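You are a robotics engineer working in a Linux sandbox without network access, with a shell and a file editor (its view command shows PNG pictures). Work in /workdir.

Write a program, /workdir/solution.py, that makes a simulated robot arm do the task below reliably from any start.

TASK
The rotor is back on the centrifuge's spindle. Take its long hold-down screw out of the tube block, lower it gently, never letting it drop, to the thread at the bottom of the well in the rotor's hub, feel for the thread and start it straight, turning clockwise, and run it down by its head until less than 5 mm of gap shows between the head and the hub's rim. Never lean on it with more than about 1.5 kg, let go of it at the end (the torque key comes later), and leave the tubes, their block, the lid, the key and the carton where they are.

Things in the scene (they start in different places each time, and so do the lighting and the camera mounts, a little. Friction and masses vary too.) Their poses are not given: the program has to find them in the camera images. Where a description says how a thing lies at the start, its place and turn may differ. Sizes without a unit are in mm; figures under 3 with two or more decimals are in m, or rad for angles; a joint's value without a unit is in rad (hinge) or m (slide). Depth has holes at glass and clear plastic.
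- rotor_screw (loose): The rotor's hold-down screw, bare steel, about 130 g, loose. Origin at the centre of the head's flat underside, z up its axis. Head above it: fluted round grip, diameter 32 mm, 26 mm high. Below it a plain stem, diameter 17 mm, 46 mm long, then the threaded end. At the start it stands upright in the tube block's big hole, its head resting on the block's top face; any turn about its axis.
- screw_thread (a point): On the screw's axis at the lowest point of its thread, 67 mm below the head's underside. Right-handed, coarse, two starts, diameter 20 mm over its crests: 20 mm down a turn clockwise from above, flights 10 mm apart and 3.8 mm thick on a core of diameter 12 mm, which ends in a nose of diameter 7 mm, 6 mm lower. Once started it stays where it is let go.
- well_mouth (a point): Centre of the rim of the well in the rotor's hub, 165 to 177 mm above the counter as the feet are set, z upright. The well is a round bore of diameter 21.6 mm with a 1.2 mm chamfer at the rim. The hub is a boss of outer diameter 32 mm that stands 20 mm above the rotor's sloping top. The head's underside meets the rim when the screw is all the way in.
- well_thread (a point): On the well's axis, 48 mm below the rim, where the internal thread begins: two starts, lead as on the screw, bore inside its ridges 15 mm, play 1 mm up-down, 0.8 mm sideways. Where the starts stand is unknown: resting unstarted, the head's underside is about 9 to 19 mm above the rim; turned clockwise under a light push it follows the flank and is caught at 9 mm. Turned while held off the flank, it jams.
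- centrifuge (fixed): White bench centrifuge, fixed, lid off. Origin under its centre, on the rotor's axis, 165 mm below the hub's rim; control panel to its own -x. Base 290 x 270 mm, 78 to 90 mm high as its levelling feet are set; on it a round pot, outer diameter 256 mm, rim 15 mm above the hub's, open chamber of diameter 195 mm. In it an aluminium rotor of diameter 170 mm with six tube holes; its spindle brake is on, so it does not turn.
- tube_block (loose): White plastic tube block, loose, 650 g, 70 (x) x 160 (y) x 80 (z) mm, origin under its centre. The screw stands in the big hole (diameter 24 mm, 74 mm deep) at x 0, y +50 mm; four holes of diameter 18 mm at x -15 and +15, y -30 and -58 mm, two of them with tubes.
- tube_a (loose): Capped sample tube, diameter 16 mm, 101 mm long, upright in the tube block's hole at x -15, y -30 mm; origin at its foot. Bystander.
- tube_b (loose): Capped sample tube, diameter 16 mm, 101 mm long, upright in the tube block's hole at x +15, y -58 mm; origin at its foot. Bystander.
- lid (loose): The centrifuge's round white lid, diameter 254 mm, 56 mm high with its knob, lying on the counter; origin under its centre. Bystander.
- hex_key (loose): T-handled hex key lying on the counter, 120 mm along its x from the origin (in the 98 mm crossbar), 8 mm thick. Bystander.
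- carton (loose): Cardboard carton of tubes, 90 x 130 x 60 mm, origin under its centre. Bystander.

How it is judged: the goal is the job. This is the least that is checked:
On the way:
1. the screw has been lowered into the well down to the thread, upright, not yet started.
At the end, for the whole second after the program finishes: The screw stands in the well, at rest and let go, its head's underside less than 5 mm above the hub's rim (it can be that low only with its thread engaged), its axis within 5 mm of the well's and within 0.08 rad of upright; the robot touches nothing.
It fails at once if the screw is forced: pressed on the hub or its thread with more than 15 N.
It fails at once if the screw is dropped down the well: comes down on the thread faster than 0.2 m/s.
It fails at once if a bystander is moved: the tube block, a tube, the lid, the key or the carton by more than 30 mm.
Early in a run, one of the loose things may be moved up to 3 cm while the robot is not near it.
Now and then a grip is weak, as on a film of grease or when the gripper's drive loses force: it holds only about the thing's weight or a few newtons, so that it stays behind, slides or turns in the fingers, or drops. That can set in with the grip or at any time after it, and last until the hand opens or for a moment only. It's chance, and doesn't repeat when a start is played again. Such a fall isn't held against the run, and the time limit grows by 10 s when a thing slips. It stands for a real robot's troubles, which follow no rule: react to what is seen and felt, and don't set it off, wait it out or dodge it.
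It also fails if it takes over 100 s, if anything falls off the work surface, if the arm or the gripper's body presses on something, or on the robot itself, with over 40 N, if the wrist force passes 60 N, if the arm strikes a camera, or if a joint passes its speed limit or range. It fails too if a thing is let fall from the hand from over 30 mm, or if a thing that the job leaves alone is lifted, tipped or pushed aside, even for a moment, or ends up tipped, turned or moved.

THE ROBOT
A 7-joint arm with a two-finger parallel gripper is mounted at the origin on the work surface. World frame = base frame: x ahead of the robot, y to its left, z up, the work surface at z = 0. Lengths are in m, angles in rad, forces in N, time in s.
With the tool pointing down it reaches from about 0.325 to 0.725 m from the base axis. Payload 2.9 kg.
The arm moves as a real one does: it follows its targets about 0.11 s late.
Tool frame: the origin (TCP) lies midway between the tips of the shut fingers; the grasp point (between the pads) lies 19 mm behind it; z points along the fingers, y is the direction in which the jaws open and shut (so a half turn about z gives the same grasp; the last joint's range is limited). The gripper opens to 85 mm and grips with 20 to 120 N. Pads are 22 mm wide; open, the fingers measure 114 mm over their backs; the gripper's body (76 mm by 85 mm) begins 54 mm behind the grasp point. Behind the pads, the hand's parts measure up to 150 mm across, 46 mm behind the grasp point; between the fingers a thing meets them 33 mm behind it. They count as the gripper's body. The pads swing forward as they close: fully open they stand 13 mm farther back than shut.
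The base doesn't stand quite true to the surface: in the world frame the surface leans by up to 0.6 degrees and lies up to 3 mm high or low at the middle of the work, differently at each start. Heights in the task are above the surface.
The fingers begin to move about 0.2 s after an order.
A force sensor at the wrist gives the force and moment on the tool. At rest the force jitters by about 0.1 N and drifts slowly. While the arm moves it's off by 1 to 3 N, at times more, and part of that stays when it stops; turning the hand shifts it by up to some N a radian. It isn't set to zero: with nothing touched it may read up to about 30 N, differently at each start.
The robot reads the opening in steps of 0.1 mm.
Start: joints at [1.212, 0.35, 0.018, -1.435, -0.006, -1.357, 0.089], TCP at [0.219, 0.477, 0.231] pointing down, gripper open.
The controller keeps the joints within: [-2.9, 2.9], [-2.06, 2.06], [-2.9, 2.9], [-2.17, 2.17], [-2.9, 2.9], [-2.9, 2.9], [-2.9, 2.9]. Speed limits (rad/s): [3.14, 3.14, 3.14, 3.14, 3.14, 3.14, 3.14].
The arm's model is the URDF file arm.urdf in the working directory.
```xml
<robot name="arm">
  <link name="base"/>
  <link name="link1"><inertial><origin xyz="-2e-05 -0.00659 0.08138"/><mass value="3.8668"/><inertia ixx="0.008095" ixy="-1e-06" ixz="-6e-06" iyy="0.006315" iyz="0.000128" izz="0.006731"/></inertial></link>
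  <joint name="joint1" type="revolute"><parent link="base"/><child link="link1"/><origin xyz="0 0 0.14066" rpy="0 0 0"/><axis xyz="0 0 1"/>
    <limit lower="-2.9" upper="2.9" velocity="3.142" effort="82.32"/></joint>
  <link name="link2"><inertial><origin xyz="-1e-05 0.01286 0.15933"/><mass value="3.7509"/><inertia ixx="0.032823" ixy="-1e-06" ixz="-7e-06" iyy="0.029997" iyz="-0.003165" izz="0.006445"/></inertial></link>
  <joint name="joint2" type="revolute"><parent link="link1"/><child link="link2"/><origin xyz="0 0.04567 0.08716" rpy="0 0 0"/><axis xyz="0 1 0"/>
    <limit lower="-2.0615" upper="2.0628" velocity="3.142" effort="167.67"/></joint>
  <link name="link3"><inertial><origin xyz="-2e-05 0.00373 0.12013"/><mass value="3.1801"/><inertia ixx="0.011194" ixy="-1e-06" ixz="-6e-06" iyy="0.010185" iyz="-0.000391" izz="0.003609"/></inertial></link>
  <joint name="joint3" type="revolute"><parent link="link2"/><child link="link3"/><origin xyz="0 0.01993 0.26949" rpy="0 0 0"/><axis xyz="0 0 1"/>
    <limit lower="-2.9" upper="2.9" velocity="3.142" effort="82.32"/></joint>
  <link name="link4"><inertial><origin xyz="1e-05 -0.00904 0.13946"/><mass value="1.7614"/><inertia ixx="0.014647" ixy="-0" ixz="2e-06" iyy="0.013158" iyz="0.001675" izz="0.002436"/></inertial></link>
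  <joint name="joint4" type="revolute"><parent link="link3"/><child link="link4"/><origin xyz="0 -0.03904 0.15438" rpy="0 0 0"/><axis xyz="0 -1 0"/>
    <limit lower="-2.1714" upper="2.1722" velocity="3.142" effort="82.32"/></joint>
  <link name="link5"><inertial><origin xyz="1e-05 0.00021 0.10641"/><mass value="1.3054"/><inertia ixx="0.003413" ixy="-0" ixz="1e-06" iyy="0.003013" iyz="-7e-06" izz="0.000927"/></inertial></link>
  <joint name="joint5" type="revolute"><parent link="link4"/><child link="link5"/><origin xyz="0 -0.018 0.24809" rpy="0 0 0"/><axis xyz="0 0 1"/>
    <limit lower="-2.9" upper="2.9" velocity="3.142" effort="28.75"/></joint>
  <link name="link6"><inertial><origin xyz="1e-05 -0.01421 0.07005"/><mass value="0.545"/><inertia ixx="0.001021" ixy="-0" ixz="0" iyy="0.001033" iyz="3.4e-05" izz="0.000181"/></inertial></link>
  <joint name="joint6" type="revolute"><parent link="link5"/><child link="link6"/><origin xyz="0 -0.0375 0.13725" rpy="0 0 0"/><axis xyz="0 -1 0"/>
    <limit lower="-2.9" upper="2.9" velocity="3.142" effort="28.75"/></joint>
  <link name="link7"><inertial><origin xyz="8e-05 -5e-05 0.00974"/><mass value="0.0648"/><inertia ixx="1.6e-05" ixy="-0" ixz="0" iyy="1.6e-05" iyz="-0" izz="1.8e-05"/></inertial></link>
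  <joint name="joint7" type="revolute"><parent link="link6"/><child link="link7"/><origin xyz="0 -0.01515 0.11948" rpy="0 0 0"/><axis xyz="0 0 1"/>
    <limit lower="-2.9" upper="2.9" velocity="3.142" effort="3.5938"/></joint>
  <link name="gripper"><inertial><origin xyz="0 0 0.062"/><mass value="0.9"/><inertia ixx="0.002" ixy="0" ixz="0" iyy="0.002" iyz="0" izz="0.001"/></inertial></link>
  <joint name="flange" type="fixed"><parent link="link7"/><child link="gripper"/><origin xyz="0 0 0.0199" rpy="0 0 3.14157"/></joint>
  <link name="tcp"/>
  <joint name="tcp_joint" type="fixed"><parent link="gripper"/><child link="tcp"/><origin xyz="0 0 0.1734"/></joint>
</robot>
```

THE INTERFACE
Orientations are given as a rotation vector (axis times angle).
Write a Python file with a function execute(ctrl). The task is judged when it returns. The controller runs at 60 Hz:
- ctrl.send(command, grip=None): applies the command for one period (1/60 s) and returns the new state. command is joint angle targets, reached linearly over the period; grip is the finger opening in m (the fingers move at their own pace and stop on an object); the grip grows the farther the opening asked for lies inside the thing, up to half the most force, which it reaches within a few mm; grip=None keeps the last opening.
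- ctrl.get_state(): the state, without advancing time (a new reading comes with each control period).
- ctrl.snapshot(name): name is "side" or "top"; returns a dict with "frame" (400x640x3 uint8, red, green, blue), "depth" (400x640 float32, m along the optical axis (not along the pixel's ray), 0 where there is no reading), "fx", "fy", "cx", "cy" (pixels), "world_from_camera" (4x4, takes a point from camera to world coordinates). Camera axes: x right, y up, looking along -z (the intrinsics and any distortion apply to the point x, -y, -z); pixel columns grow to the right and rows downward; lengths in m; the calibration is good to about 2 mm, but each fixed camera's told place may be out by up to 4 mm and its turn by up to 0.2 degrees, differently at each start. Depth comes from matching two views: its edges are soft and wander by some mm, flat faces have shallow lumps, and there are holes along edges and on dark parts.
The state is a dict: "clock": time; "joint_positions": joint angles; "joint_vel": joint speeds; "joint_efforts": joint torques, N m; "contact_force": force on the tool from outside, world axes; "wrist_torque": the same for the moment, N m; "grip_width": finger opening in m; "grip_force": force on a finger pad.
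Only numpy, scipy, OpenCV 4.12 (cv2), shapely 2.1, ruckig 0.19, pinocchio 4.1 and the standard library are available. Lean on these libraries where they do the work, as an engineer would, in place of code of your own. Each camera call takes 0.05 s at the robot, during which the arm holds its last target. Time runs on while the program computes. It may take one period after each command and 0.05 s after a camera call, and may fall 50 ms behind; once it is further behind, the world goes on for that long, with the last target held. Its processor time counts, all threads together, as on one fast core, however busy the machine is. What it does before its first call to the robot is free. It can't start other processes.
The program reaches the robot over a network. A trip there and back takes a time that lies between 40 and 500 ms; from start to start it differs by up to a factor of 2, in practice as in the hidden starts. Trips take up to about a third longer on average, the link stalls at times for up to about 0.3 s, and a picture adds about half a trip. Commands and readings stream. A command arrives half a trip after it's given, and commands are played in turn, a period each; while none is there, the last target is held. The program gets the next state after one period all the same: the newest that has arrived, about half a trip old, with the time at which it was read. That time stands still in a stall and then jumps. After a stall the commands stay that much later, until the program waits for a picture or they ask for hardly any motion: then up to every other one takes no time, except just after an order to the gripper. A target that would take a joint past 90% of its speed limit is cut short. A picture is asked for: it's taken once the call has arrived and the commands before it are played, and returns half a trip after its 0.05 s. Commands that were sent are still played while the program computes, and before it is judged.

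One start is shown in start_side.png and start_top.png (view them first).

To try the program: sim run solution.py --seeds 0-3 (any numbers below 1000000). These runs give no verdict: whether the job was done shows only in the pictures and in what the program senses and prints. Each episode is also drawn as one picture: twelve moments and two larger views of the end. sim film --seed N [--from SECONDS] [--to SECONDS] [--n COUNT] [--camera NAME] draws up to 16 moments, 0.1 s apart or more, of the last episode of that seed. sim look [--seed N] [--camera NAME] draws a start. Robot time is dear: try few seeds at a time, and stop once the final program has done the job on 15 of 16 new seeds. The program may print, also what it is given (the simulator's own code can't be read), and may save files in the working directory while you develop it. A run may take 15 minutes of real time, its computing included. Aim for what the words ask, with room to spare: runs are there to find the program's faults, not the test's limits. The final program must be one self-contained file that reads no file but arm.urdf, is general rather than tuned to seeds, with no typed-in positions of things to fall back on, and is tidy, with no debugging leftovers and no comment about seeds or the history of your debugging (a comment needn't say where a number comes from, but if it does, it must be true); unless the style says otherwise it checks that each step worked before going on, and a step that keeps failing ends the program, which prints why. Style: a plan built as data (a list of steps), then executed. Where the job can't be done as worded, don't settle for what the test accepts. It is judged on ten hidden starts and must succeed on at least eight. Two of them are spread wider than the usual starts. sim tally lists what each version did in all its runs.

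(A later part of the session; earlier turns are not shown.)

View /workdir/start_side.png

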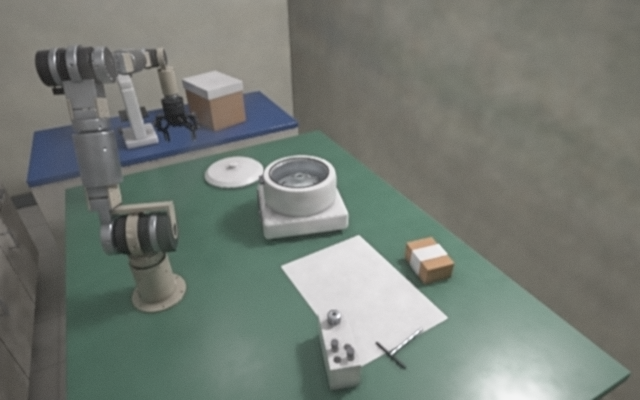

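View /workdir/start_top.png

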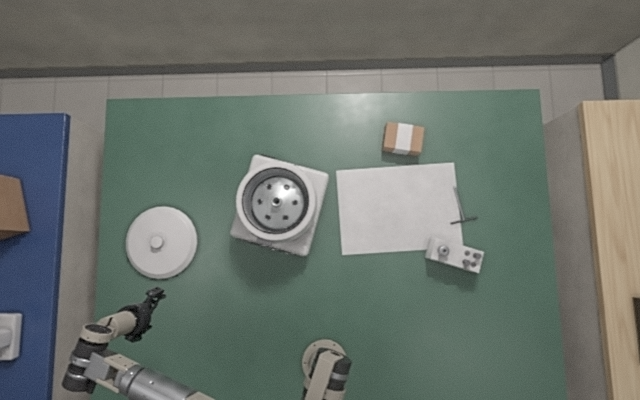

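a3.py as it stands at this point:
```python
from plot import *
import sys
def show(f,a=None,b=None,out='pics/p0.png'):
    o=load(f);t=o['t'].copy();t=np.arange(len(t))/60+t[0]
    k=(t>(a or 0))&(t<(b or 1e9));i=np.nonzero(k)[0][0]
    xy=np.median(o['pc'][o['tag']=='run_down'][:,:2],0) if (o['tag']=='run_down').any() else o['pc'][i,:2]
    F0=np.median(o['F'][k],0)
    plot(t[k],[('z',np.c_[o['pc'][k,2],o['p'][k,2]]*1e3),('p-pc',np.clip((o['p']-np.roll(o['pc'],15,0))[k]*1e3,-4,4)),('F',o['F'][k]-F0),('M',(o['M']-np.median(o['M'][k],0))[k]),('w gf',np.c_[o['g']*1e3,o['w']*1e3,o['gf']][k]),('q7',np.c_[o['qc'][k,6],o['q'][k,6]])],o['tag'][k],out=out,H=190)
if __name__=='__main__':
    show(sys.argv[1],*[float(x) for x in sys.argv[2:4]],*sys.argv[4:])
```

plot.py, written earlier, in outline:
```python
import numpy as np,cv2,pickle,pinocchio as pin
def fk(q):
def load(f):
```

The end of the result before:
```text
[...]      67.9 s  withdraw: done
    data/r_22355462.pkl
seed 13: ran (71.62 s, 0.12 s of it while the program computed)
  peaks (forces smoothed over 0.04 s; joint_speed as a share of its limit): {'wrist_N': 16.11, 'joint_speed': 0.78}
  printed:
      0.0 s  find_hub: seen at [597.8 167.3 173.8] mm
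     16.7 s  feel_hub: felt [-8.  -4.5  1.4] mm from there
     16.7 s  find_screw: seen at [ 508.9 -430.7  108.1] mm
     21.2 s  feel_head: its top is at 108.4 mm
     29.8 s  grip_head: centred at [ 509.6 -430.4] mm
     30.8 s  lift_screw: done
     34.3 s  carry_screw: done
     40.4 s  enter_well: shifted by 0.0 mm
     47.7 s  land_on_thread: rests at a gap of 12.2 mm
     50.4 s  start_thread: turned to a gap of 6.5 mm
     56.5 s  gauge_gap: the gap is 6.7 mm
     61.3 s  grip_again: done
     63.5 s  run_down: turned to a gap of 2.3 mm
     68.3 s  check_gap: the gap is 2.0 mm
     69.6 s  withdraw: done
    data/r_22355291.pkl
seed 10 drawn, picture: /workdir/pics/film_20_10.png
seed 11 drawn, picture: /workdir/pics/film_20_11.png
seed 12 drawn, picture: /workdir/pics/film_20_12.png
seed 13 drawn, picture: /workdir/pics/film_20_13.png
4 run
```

```bash
cd /workdir; python3 a3.py data/r_22356724.pkl 39 75 pics/p0.png; python3 a3.py data/r_22355462.pkl 40 68 pics/p1.png;  python3 a3.py data/r_22355291.pkl 45 70 pics/p2.png
```

View /workdir/pics/p0.png

View /workdir/pics/p1.png

View /workdir/pics/p2.png

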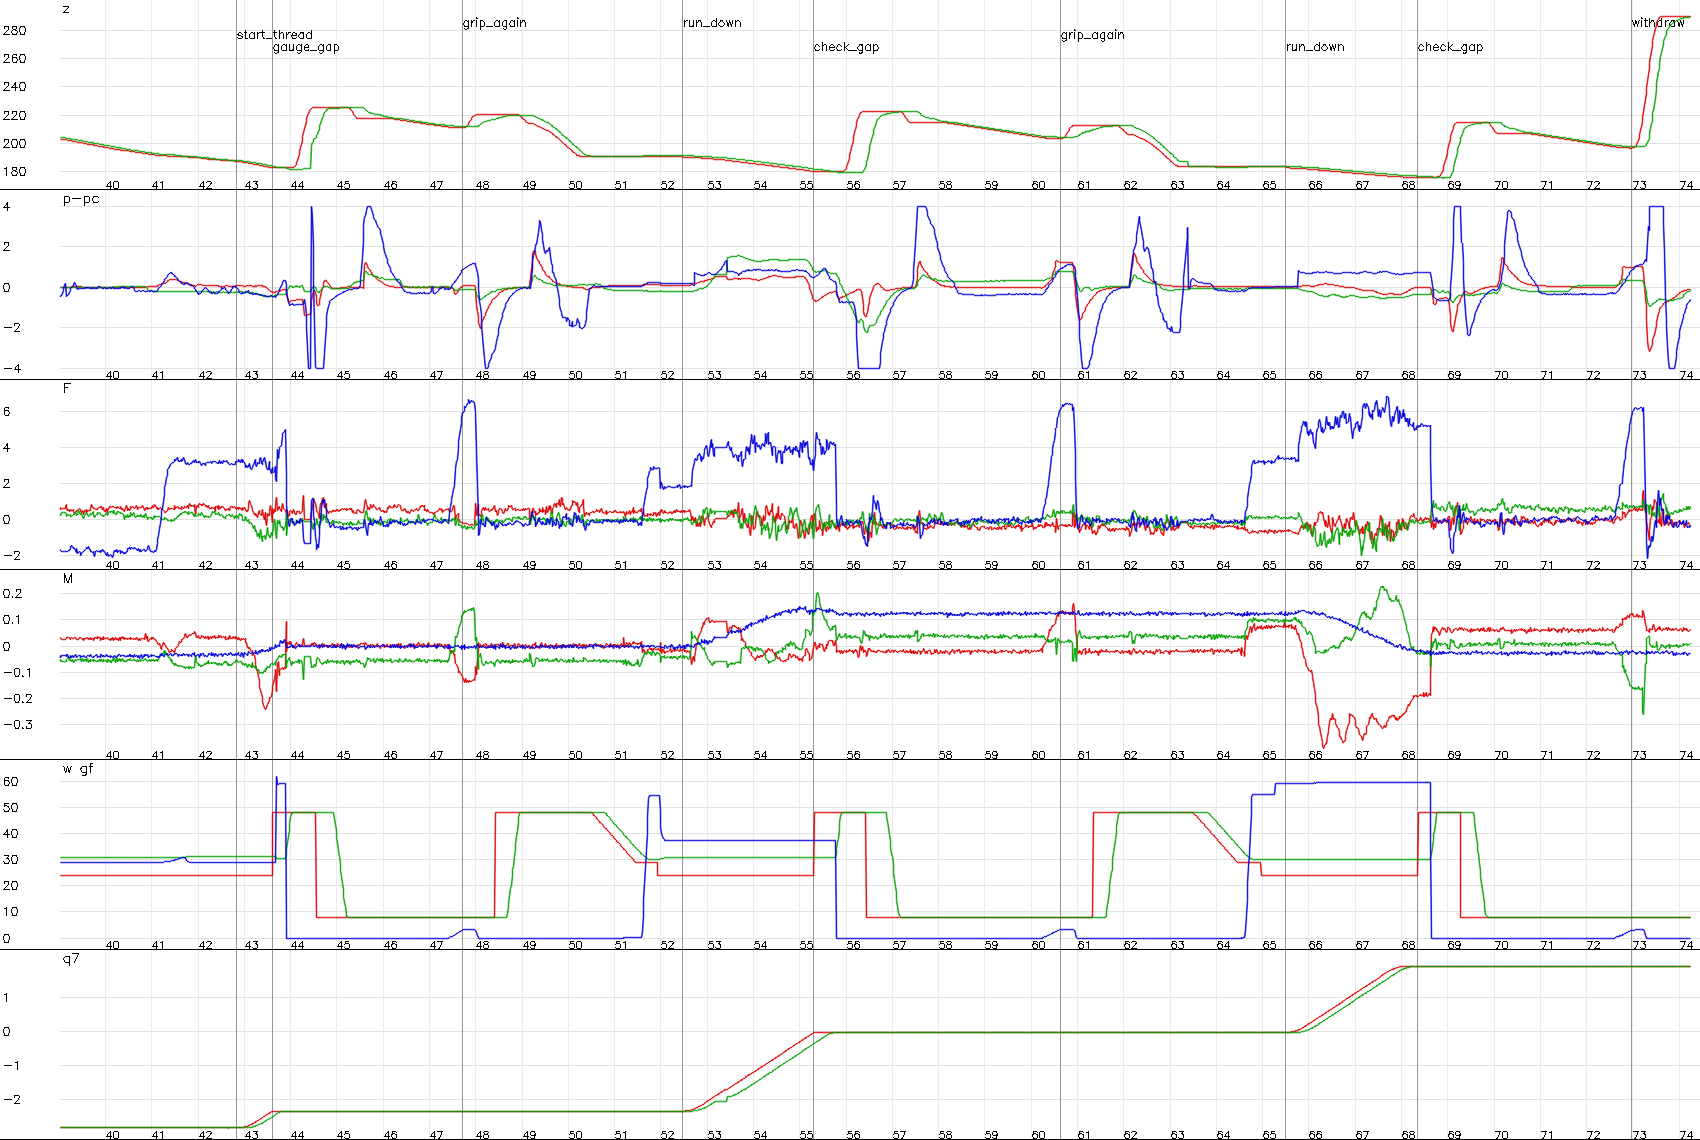

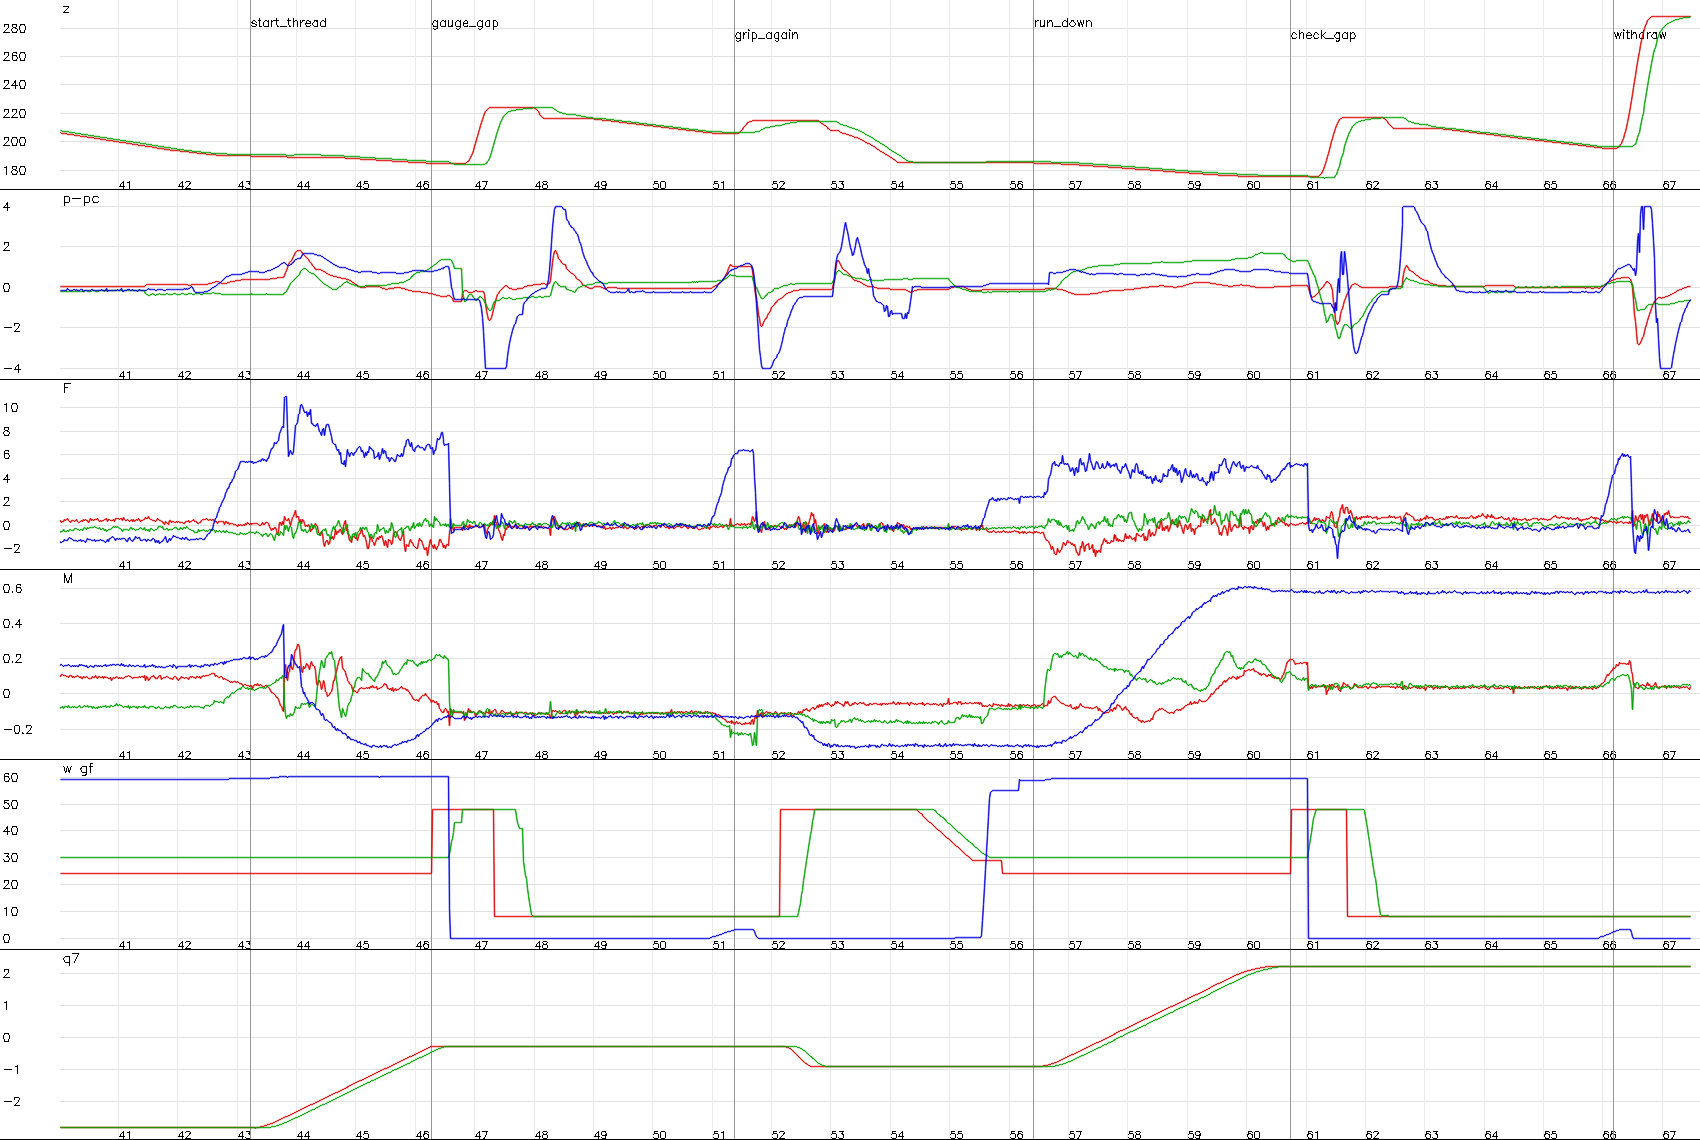

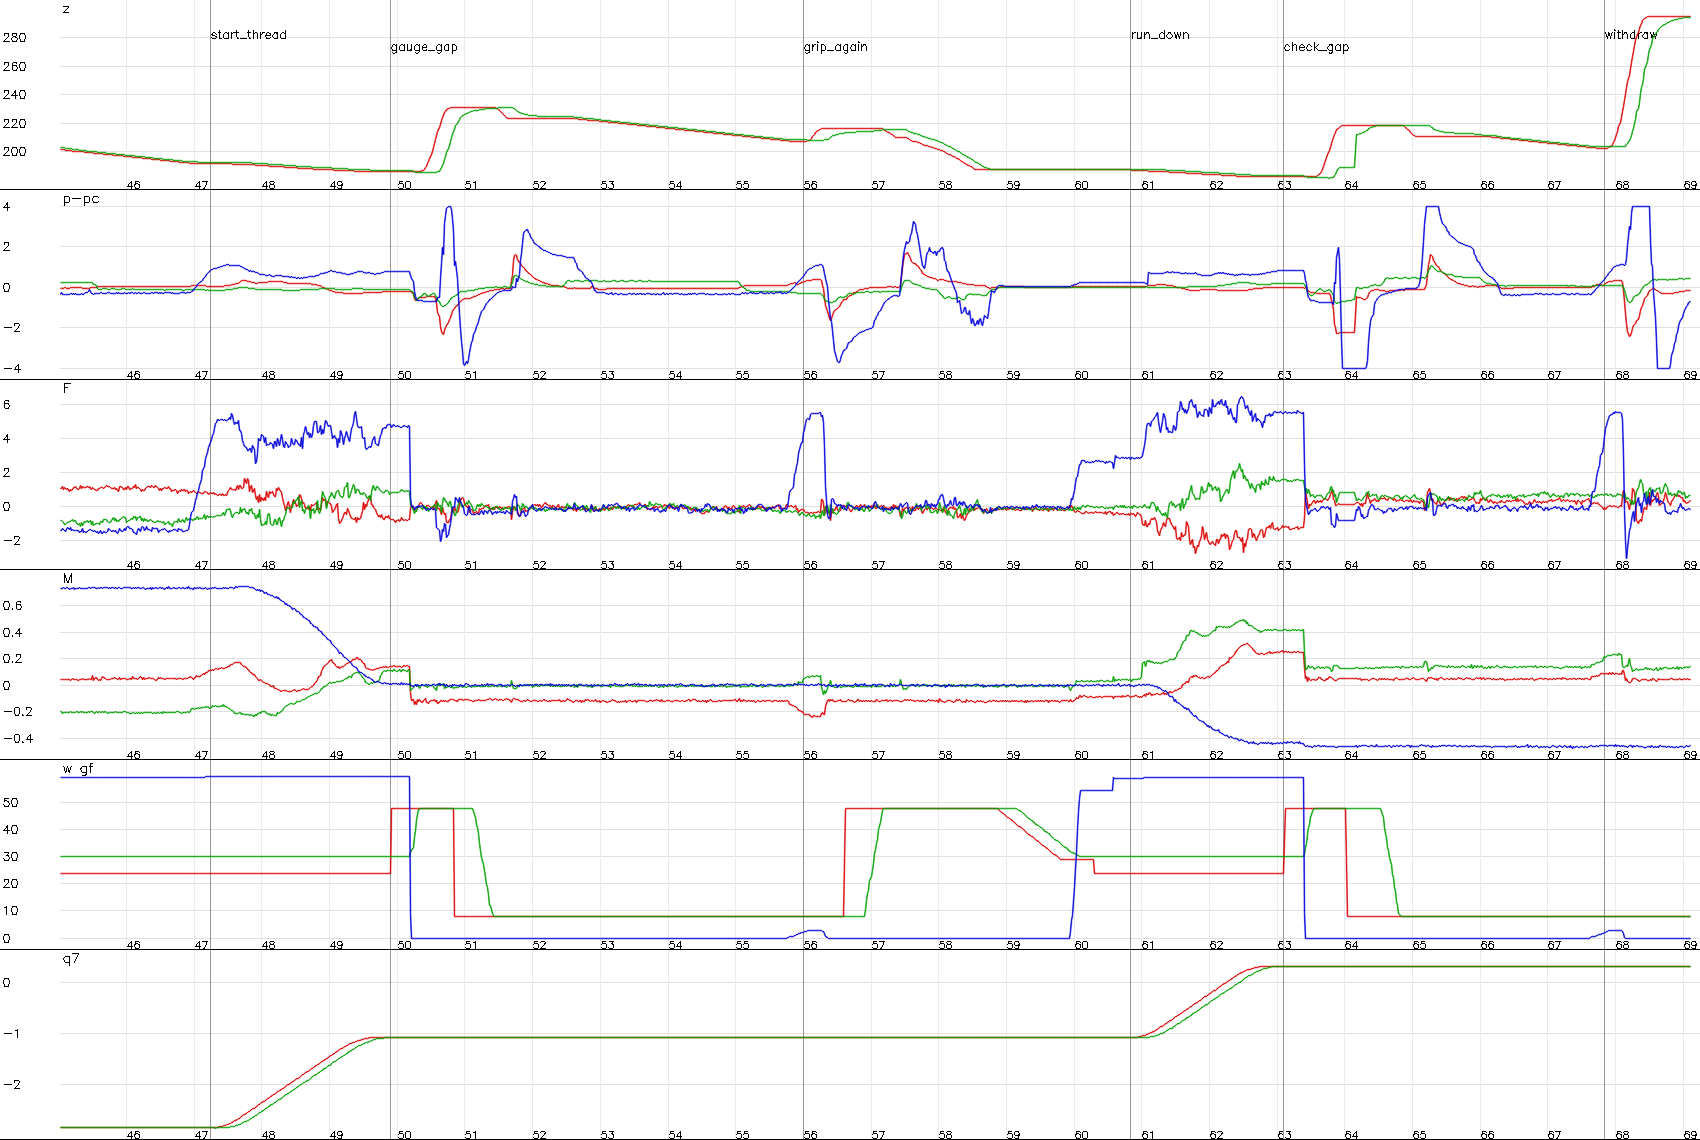

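```bash
cd /workdir; cat > a6.py <<'E'
from plot import *
import glob
np.set_printoptions(suppress=True,linewidth=170)
for f in sorted(glob.glob('data/r_*')):
    o=load(f);k=np.nonzero(o['tag']=='land_on_thread')[0]
    if not len(k):continue
    e=k[-1];b=slice(e-120,e-75)
    F0=o['F'][b].mean(0);M0=o['M'][b].mean(0);q=o['q'][:,6]
    s=f"{f[7:15]} land Fz {(o['F'][e-3:e+3,2].mean()-F0[2]):.1f} Mz {(o['M'][e-3:e+5,2].mean()-M0[2]):+.3f} |"
    for a in(.03,.06,.1,.2,.3):
        i=e+np.argmax(q[e:]>q[e]+a)
        s+=f" {a}: {o['M'][i-1:i+2,2].mean()-M0[2]:+.3f} {o['F'][i-1:i+2,2].mean()-F0[2]:4.1f} {1e3*(o['p'][i,2]-o['p'][e,2]+(q[i]-q[e])*.00318):+.2f}|"
    print(s)
    if '22355462' in f:
        kk=np.arange(e-70,e+110,4);T=np.c_[(o['pc'][kk,2]-o['p'][e,2])*1e3,(o['p'][kk]-o['p'][e])*1e3,o['qc'][kk,6]-q[e],q[kk]-q[e],o['F'][kk]-F0,o['M'][kk,2]-M0[2]].round(3)
print(T)
E
python3 a6.py
```

```text
22303198 land Fz 4.3 Mz +0.006 | 0.03: +0.014  7.1 -0.08| 0.06: +0.008  6.8 -0.05| 0.1: +0.003  6.0 -0.02| 0.2: -0.006  5.9 -0.04| 0.3: -0.006  6.6 +0.02|
22303337 land Fz 5.7 Mz +0.004 | 0.03: +0.009  7.0 -0.05| 0.06: +0.003  6.3 -0.03| 0.1: +0.001  5.4 -0.02| 0.2: +0.003  5.5 +0.06| 0.3: -0.009  6.3 +0.11|
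22315870 land Fz 5.0 Mz -0.002 | 0.03: +0.002  7.1 -0.04| 0.06: +0.008  7.0 +0.03| 0.1: +0.009  6.9 +0.12| 0.2: +0.008  6.1 +0.28| 0.3: +0.000  6.3 +0.24|
22315944 land Fz 4.3 Mz -0.003 | 0.03: -0.001  6.9 -0.05| 0.06: -0.006  6.6 +0.03| 0.1: -0.002  6.0 +0.11| 0.2: -0.011  6.1 +0.25| 0.3: -0.017  6.0 +0.23|
22316154 land Fz 4.8 Mz +0.001 | 0.03: +0.012  7.4 -0.04| 0.06: +0.015  7.6 +0.03| 0.1: +0.019  7.1 +0.15| 0.2: +0.009  6.0 +0.26| 0.3: +0.005  7.0 +0.28|
22319803 land Fz 4.8 Mz -0.005 | 0.03: +0.010  6.5 -0.01| 0.06: +0.036  6.3 +0.06| 0.1: +0.043  6.0 +0.12| 0.2: +0.090  5.1 +0.24| 0.3: +0.143  6.5 +0.29|
22323831 land Fz 5.3 Mz +0.000 | 0.03: +0.006  6.3 +0.01| 0.06: +0.012  5.8 +0.06| 0.1: +0.017  4.8 +0.10| 0.2: +0.018  3.8 +0.05| 0.3: +0.031  4.7 -0.06|
22324111 land Fz 6.1 Mz +0.000 | 0.03: +0.017  7.1 +0.03| 0.06: +0.017  7.1 +0.03| 0.1: +0.034  6.6 +0.07| 0.2: +0.054  7.2 +0.22| 0.3: +0.058  6.1 +0.38|
22324207 land Fz 5.8 Mz -0.008 | 0.03: +0.001  6.6 +0.03| 0.06: +0.006  6.6 +0.13| 0.1: -0.000  6.0 +0.23| 0.2: +0.003  4.4 +0.45| 0.3: +0.008  4.3 +0.53|
22328067 land Fz 4.5 Mz -0.001 | 0.03: -0.002  7.1 -0.06| 0.06: +0.001  6.8 -0.01| 0.1: -0.001  6.5 +0.05| 0.2: -0.002  6.1 +0.18| 0.3: +0.008  5.5 +0.25|
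22355250 land Fz 5.1 Mz +0.001 | 0.03: +0.025  6.7 -0.02| 0.06: +0.042  6.4 +0.04| 0.1: +0.052  5.7 +0.10| 0.2: +0.096  4.9 +0.21| 0.3: +0.133  6.0 +0.33|
22355291 land Fz 5.0 Mz -0.001 | 0.03: -0.001  6.5 -0.01| 0.06: +0.011  6.1 +0.07| 0.1: +0.013  5.2 +0.12| 0.2: +0.003  4.8 +0.14| 0.3: -0.020  5.4 +0.11|
22355462 land Fz 6.6 Mz +0.049 | 0.03: +0.083  7.6 +0.09| 0.06: +0.119  8.2 +0.20| 0.1: +0.177  9.2 +0.39| 0.2: -0.002  8.0 +0.51| 0.3: +0.016  9.3 +1.01|
22356724 land Fz 2.6 Mz +0.004 | 0.03: +0.010  2.4 -1.38| 0.06: +0.011  2.6 -1.63| 0.1: +0.013  2.8 -1.96| 0.2: +0.017  2.6 -2.51| 0.3: +0.026  2.2 -2.95|
[[ 2.724 -0.278  0.014  3.813  0.     0.    -0.182  0.121  0.094  0.002]
 [ 2.391 -0.275  0.014  3.43   0.     0.    -0.244  0.118 -0.027 -0.002]
 [ 2.057 -0.291  0.017  2.976  0.     0.    -0.023  0.046  0.046  0.003]
 [ 1.724 -0.272  0.009  2.728  0.     0.     0.048 -0.118 -0.007  0.006]
 [ 1.391 -0.27   0.032  2.378  0.     0.    -0.04  -0.261  0.102  0.005]
 [ 1.057 -0.26   0.005  2.049  0.     0.    -0.173 -0.138  0.131 -0.005]
 [ 0.724 -0.26   0.033  1.729  0.     0.     0.116 -0.136  0.051  0.009]
 [ 0.391 -0.219  0.026  1.465  0.     0.    -0.004 -0.101  0.484  0.004]
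 [ 0.094 -0.168  0.061  1.269  0.     0.     0.099 -0.128  0.906  0.013]
 [-0.102 -0.109  0.055  1.05   0.     0.    -0.102 -0.171  1.895  0.01 ]
 [-0.282 -0.163  0.011  0.88   0.     0.    -0.095 -0.189  2.832  0.02 ]
 [-0.432 -0.206 -0.022  0.734  0.     0.    -0.299 -0.298  3.541  0.027]
 [-0.58  -0.142 -0.012  0.605  0.     0.    -0.195 -0.3    4.309  0.026]
 [-0.711 -0.088 -0.008  0.44   0.     0.    -0.283 -0.317  5.121  0.031]
 [-0.764 -0.049 -0.003  0.3    0.     0.    -0.433 -0.481  5.878  0.041]
 [-0.764 -0.017 -0.003  0.161  0.     0.    -0.369 -0.299  6.627  0.046]
 [-0.764 -0.007 -0.004  0.058  0.     0.    -0.385 -0.362  6.603  0.053]
 [-0.764 -0.003 -0.005  0.015  0.     0.    -0.261 -0.318  6.599  0.046]
 [-0.816  0.001 -0.002 -0.009  0.002  0.    -0.314 -0.271  6.572  0.05 ]
 [-0.856  0.001 -0.001 -0.018  0.012 -0.    -0.278 -0.404  6.531  0.04 ]
 [-0.924  0.003 -0.    -0.025  0.031  0.    -0.377 -0.397  6.689  0.052]
 [-1.01   0.014 -0.002 -0.033  0.059  0.005 -0.31  -0.502  6.687  0.057]
 [-1.099  0.027 -0.004 -0.027  0.095  0.016 -0.182 -0.631  6.929  0.063]
 [-1.18   0.048 -0.01  -0.016  0.141  0.034 -0.837 -0.492  7.726  0.081]
 [-1.258  0.076 -0.016  0.006  0.195  0.061 -0.609 -0.539  8.179  0.116]
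 [-1.33   0.107 -0.028  0.041  0.255  0.097 -0.191 -0.572  9.051  0.163]
 [-1.33   0.14  -0.041  0.09   0.315  0.141 -0.33  -0.586  9.557  0.239]
 [-1.529  0.619  0.207 -0.161  0.375  0.19   0.027  0.117  9.414 -0.015]
 [-1.605  0.974  0.589 -0.149  0.435  0.254 -0.036  0.121  7.289  0.065]
 [-1.605  1.357  0.747  0.01   0.495  0.313  0.882 -0.363  9.67   0.011]
 [-1.605  1.459  0.972  0.072  0.555  0.365 -0.178  0.646 10.686 -0.003]
 [-1.605  1.254  1.252  0.065  0.615  0.434 -0.026 -0.231 11.074 -0.155]
 [-1.605  1.062  1.167  0.055  0.675  0.494 -0.53  -0.327 10.462 -0.189]
 [-1.605  0.794  1.022  0.034  0.735  0.554 -0.718  0.428  9.907 -0.204]
 [-1.605  0.531  0.918  0.     0.795  0.615 -0.208  0.236  9.646 -0.237]
 [-1.605  0.499  0.706 -0.059  0.855  0.674 -1.11  -0.512  9.153 -0.254]
 [-1.605  0.423  0.516 -0.142  0.915  0.734 -1.885 -0.057  9.469 -0.283]
 [-1.671  0.297  0.399 -0.277  0.975  0.795 -1.702 -0.523  9.812 -0.311]
 [-1.804  0.218  0.253 -0.409  1.035  0.855 -1.505 -0.262  8.803 -0.328]
 [-1.943  0.168  0.215 -0.537  1.095  0.914 -0.781  0.187  8.106 -0.361]
 [-2.043  0.111  0.347 -0.645  1.155  0.975 -0.737  0.452  7.209 -0.364]
 [-2.145  0.048  0.506 -0.753  1.215  1.035 -0.491 -0.386  6.393 -0.382]
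 [-2.294  0.03   0.591 -0.922  1.275  1.095 -0.738  0.35   7.65  -0.399]
 [-2.496 -0.044  0.49  -1.113  1.335  1.155 -1.706 -0.619  7.362 -0.417]
 [-2.67  -0.179  0.431 -1.287  1.395  1.215 -1.371 -0.522  7.393 -0.422]]
```

```bash
cd /workdir; cat > a7.py <<'E'
from plot import *
import glob,sys,solution as S
np.set_printoptions(suppress=True,linewidth=170,precision=1)
def blockshift(v0,v1,s,c):
    off=0.001*np.moveaxis(np.mgrid[-140:141,-140:141],0,-1)
    A=v0.brightness(s[:2]+off,c+.08).astype(np.float32);B=v1.brightness(s[:2]+off,c+.08).astype(np.float32)
    p=v0.points;p=p[(np.linalg.norm(p[:,:2]-s[:2],axis=1)<.135)&(abs(p[:,2]-c-.08)<.01)][:,:2]-s[:2]
    m=np.zeros(A.shape,np.uint8);ij=np.round(p*1e3+140).astype(int);m[ij[:,0],ij[:,1]]=255
    m=cv2.morphologyEx(m,cv2.MORPH_CLOSE,np.ones((25,25)));n,l=cv2.connectedComponents(m);m=((l==l[140,140])*255).astype(np.uint8)
    m=cv2.dilate(m,np.ones((9,9)));m[np.linalg.norm(off,axis=-1)<.045]=0
    hp=lambda I:cv2.GaussianBlur(I,(0,0),1.5)-cv2.GaussianBlur(I,(0,0),7)
    W=np.eye(2,3,dtype=np.float32);cc,W=cv2.findTransformECC(hp(A),hp(B),W,cv2.MOTION_EUCLIDEAN,(3,100,1e-6),m,1)
    return (W@[140,140,1]-140)[::-1],np.degrees(W[1,0]),cc
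for f in sys.argv[1:]:
    o=load(f)
    v=S.View(o['shots'][:2],np.eye(3));a,b,c=v.counter_plane();Rm=pin.Quaternion.FromTwoVectors(S.UP,np.array([-a,-b,1.0])).matrix()
    v=S.View(o['shots'][:2],Rm);h=S.see_hub(v,c);v2=S.View(o['shots'][2:4],Rm);s1=S.see_screw_in_block(v,c,h);s=S.see_screw_in_block(v2,c,h)
    P=o['p']@Rm;tg=o['tag']
    k=np.nonzero((tg=='feel_hub')&(o['gf']>1)&(o['w']<.01))[0];z=P[k[-1],2]
    k=np.nonzero((tg=='feel_hub')&(o['gf']>10)&(o['w']<.031))[0];hub=np.r_[P[k[-1],:2],z]
    k=np.nonzero(tg=='lift_screw')[0][0];sc=P[k,:2]
    out=f"{f[7:15]} mid {1e3*(a*.5+c):5.1f} hub err {(hub-h)*1e3} screw-hub {(s-h)[:2]*1e3} resid {(sc-s[:2]-(hub-h)[:2])*1e3} early {(s-s1)[:2]*1e3}"
    if len(o['shots'])>=8:
        d,r,cc=blockshift(v2,S.View(o['shots'][-4:-2],Rm),s,c);out+=f" block {d} {r:.2f} deg cc {cc:.2f}"
    print(out)
E
python3 a7.py data/r_*
```

```text
22303198 mid   5.3 hub err [ 3.4 -5.7 -1.6] screw-hub [ -44.  -484.6] resid [ 1.  -0.5] early [0.4 0.2]
22303337 mid   6.3 hub err [-5.1 -1.3 -0.6] screw-hub [ -34.3 -371.9] resid [ 0.9 -0.3] early [0.1 0.1]
22315870 mid  -0.5 hub err [-1.2  2.4  0.5] screw-hub [  72.4 -317.8] resid [-0.2 -0.8] early [0.5 0.4]
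22315944 mid  -0.3 hub err [-2.3 -3.4  6. ] screw-hub [ -22.5 -378.1] resid [2.3 1.6] early [-0.1 -0.1]
22316154 mid   6.1 hub err [-4.1  0.8 -3.7] screw-hub [  30.2 -283.5] resid [ 0.8 -1.7] early [ 0.4 -0.2]
22319803 mid  -2.5 hub err [-1.7 -0.1  3.9] screw-hub [-174.8 -499. ] resid [ 1.  -0.6] early [ 0.1 -0.3]
22323831 mid   7.7 hub err [-0.9  0.7 -3.2] screw-hub [ -95.3 -439.9] resid [-1.4 -2. ] early [-0.1  0.1]
22324111 mid  -2.4 hub err [-1.1 -1.1  8. ] screw-hub [ -75.9 -237.8] resid [1.6 0. ] early [-0.1 -0.1]
22324207 mid   4.0 hub err [ 0.   2.4 -1.1] screw-hub [  -3.8 -437.1] resid [1.9 1.4] early [0.2 0.4]
22328067 mid   3.6 hub err [-6.5 -1.2 -0.6] screw-hub [ -80.7 -404.2] resid [ 0.7 -1.1] early [ 0.3 -0.7]
22355250 mid   5.8 hub err [-1.9 -1.5 -1. ] screw-hub [-154.3 -284.9] resid [ 0.9 -0.6] early [-0.1 -0. ] block [ 0.1 -0.1] -0.09 deg cc 0.99
22355291 mid   0.2 hub err [-8.3 -4.6  1.8] screw-hub [ -80.8 -593.6] resid [0.6 0.6] early [0.1 0.2] block [-0. -0.] -0.02 deg cc 0.99
22355462 mid  -6.9 hub err [-1.1 -5.2  9.3] screw-hub [  -8.9 -510.6] resid [1.9 4. ] early [ 0.1 -0.2] block [ 0. -0.] 0.01 deg cc 1.00
22356724 mid  -4.0 hub err [ 2.7 -0.8  4.8] screw-hub [  -5.2 -342.4] resid [0.9 0.6] early [ 0.  -0.5] block [-0.  0.] 0.01 deg cc 0.99
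```

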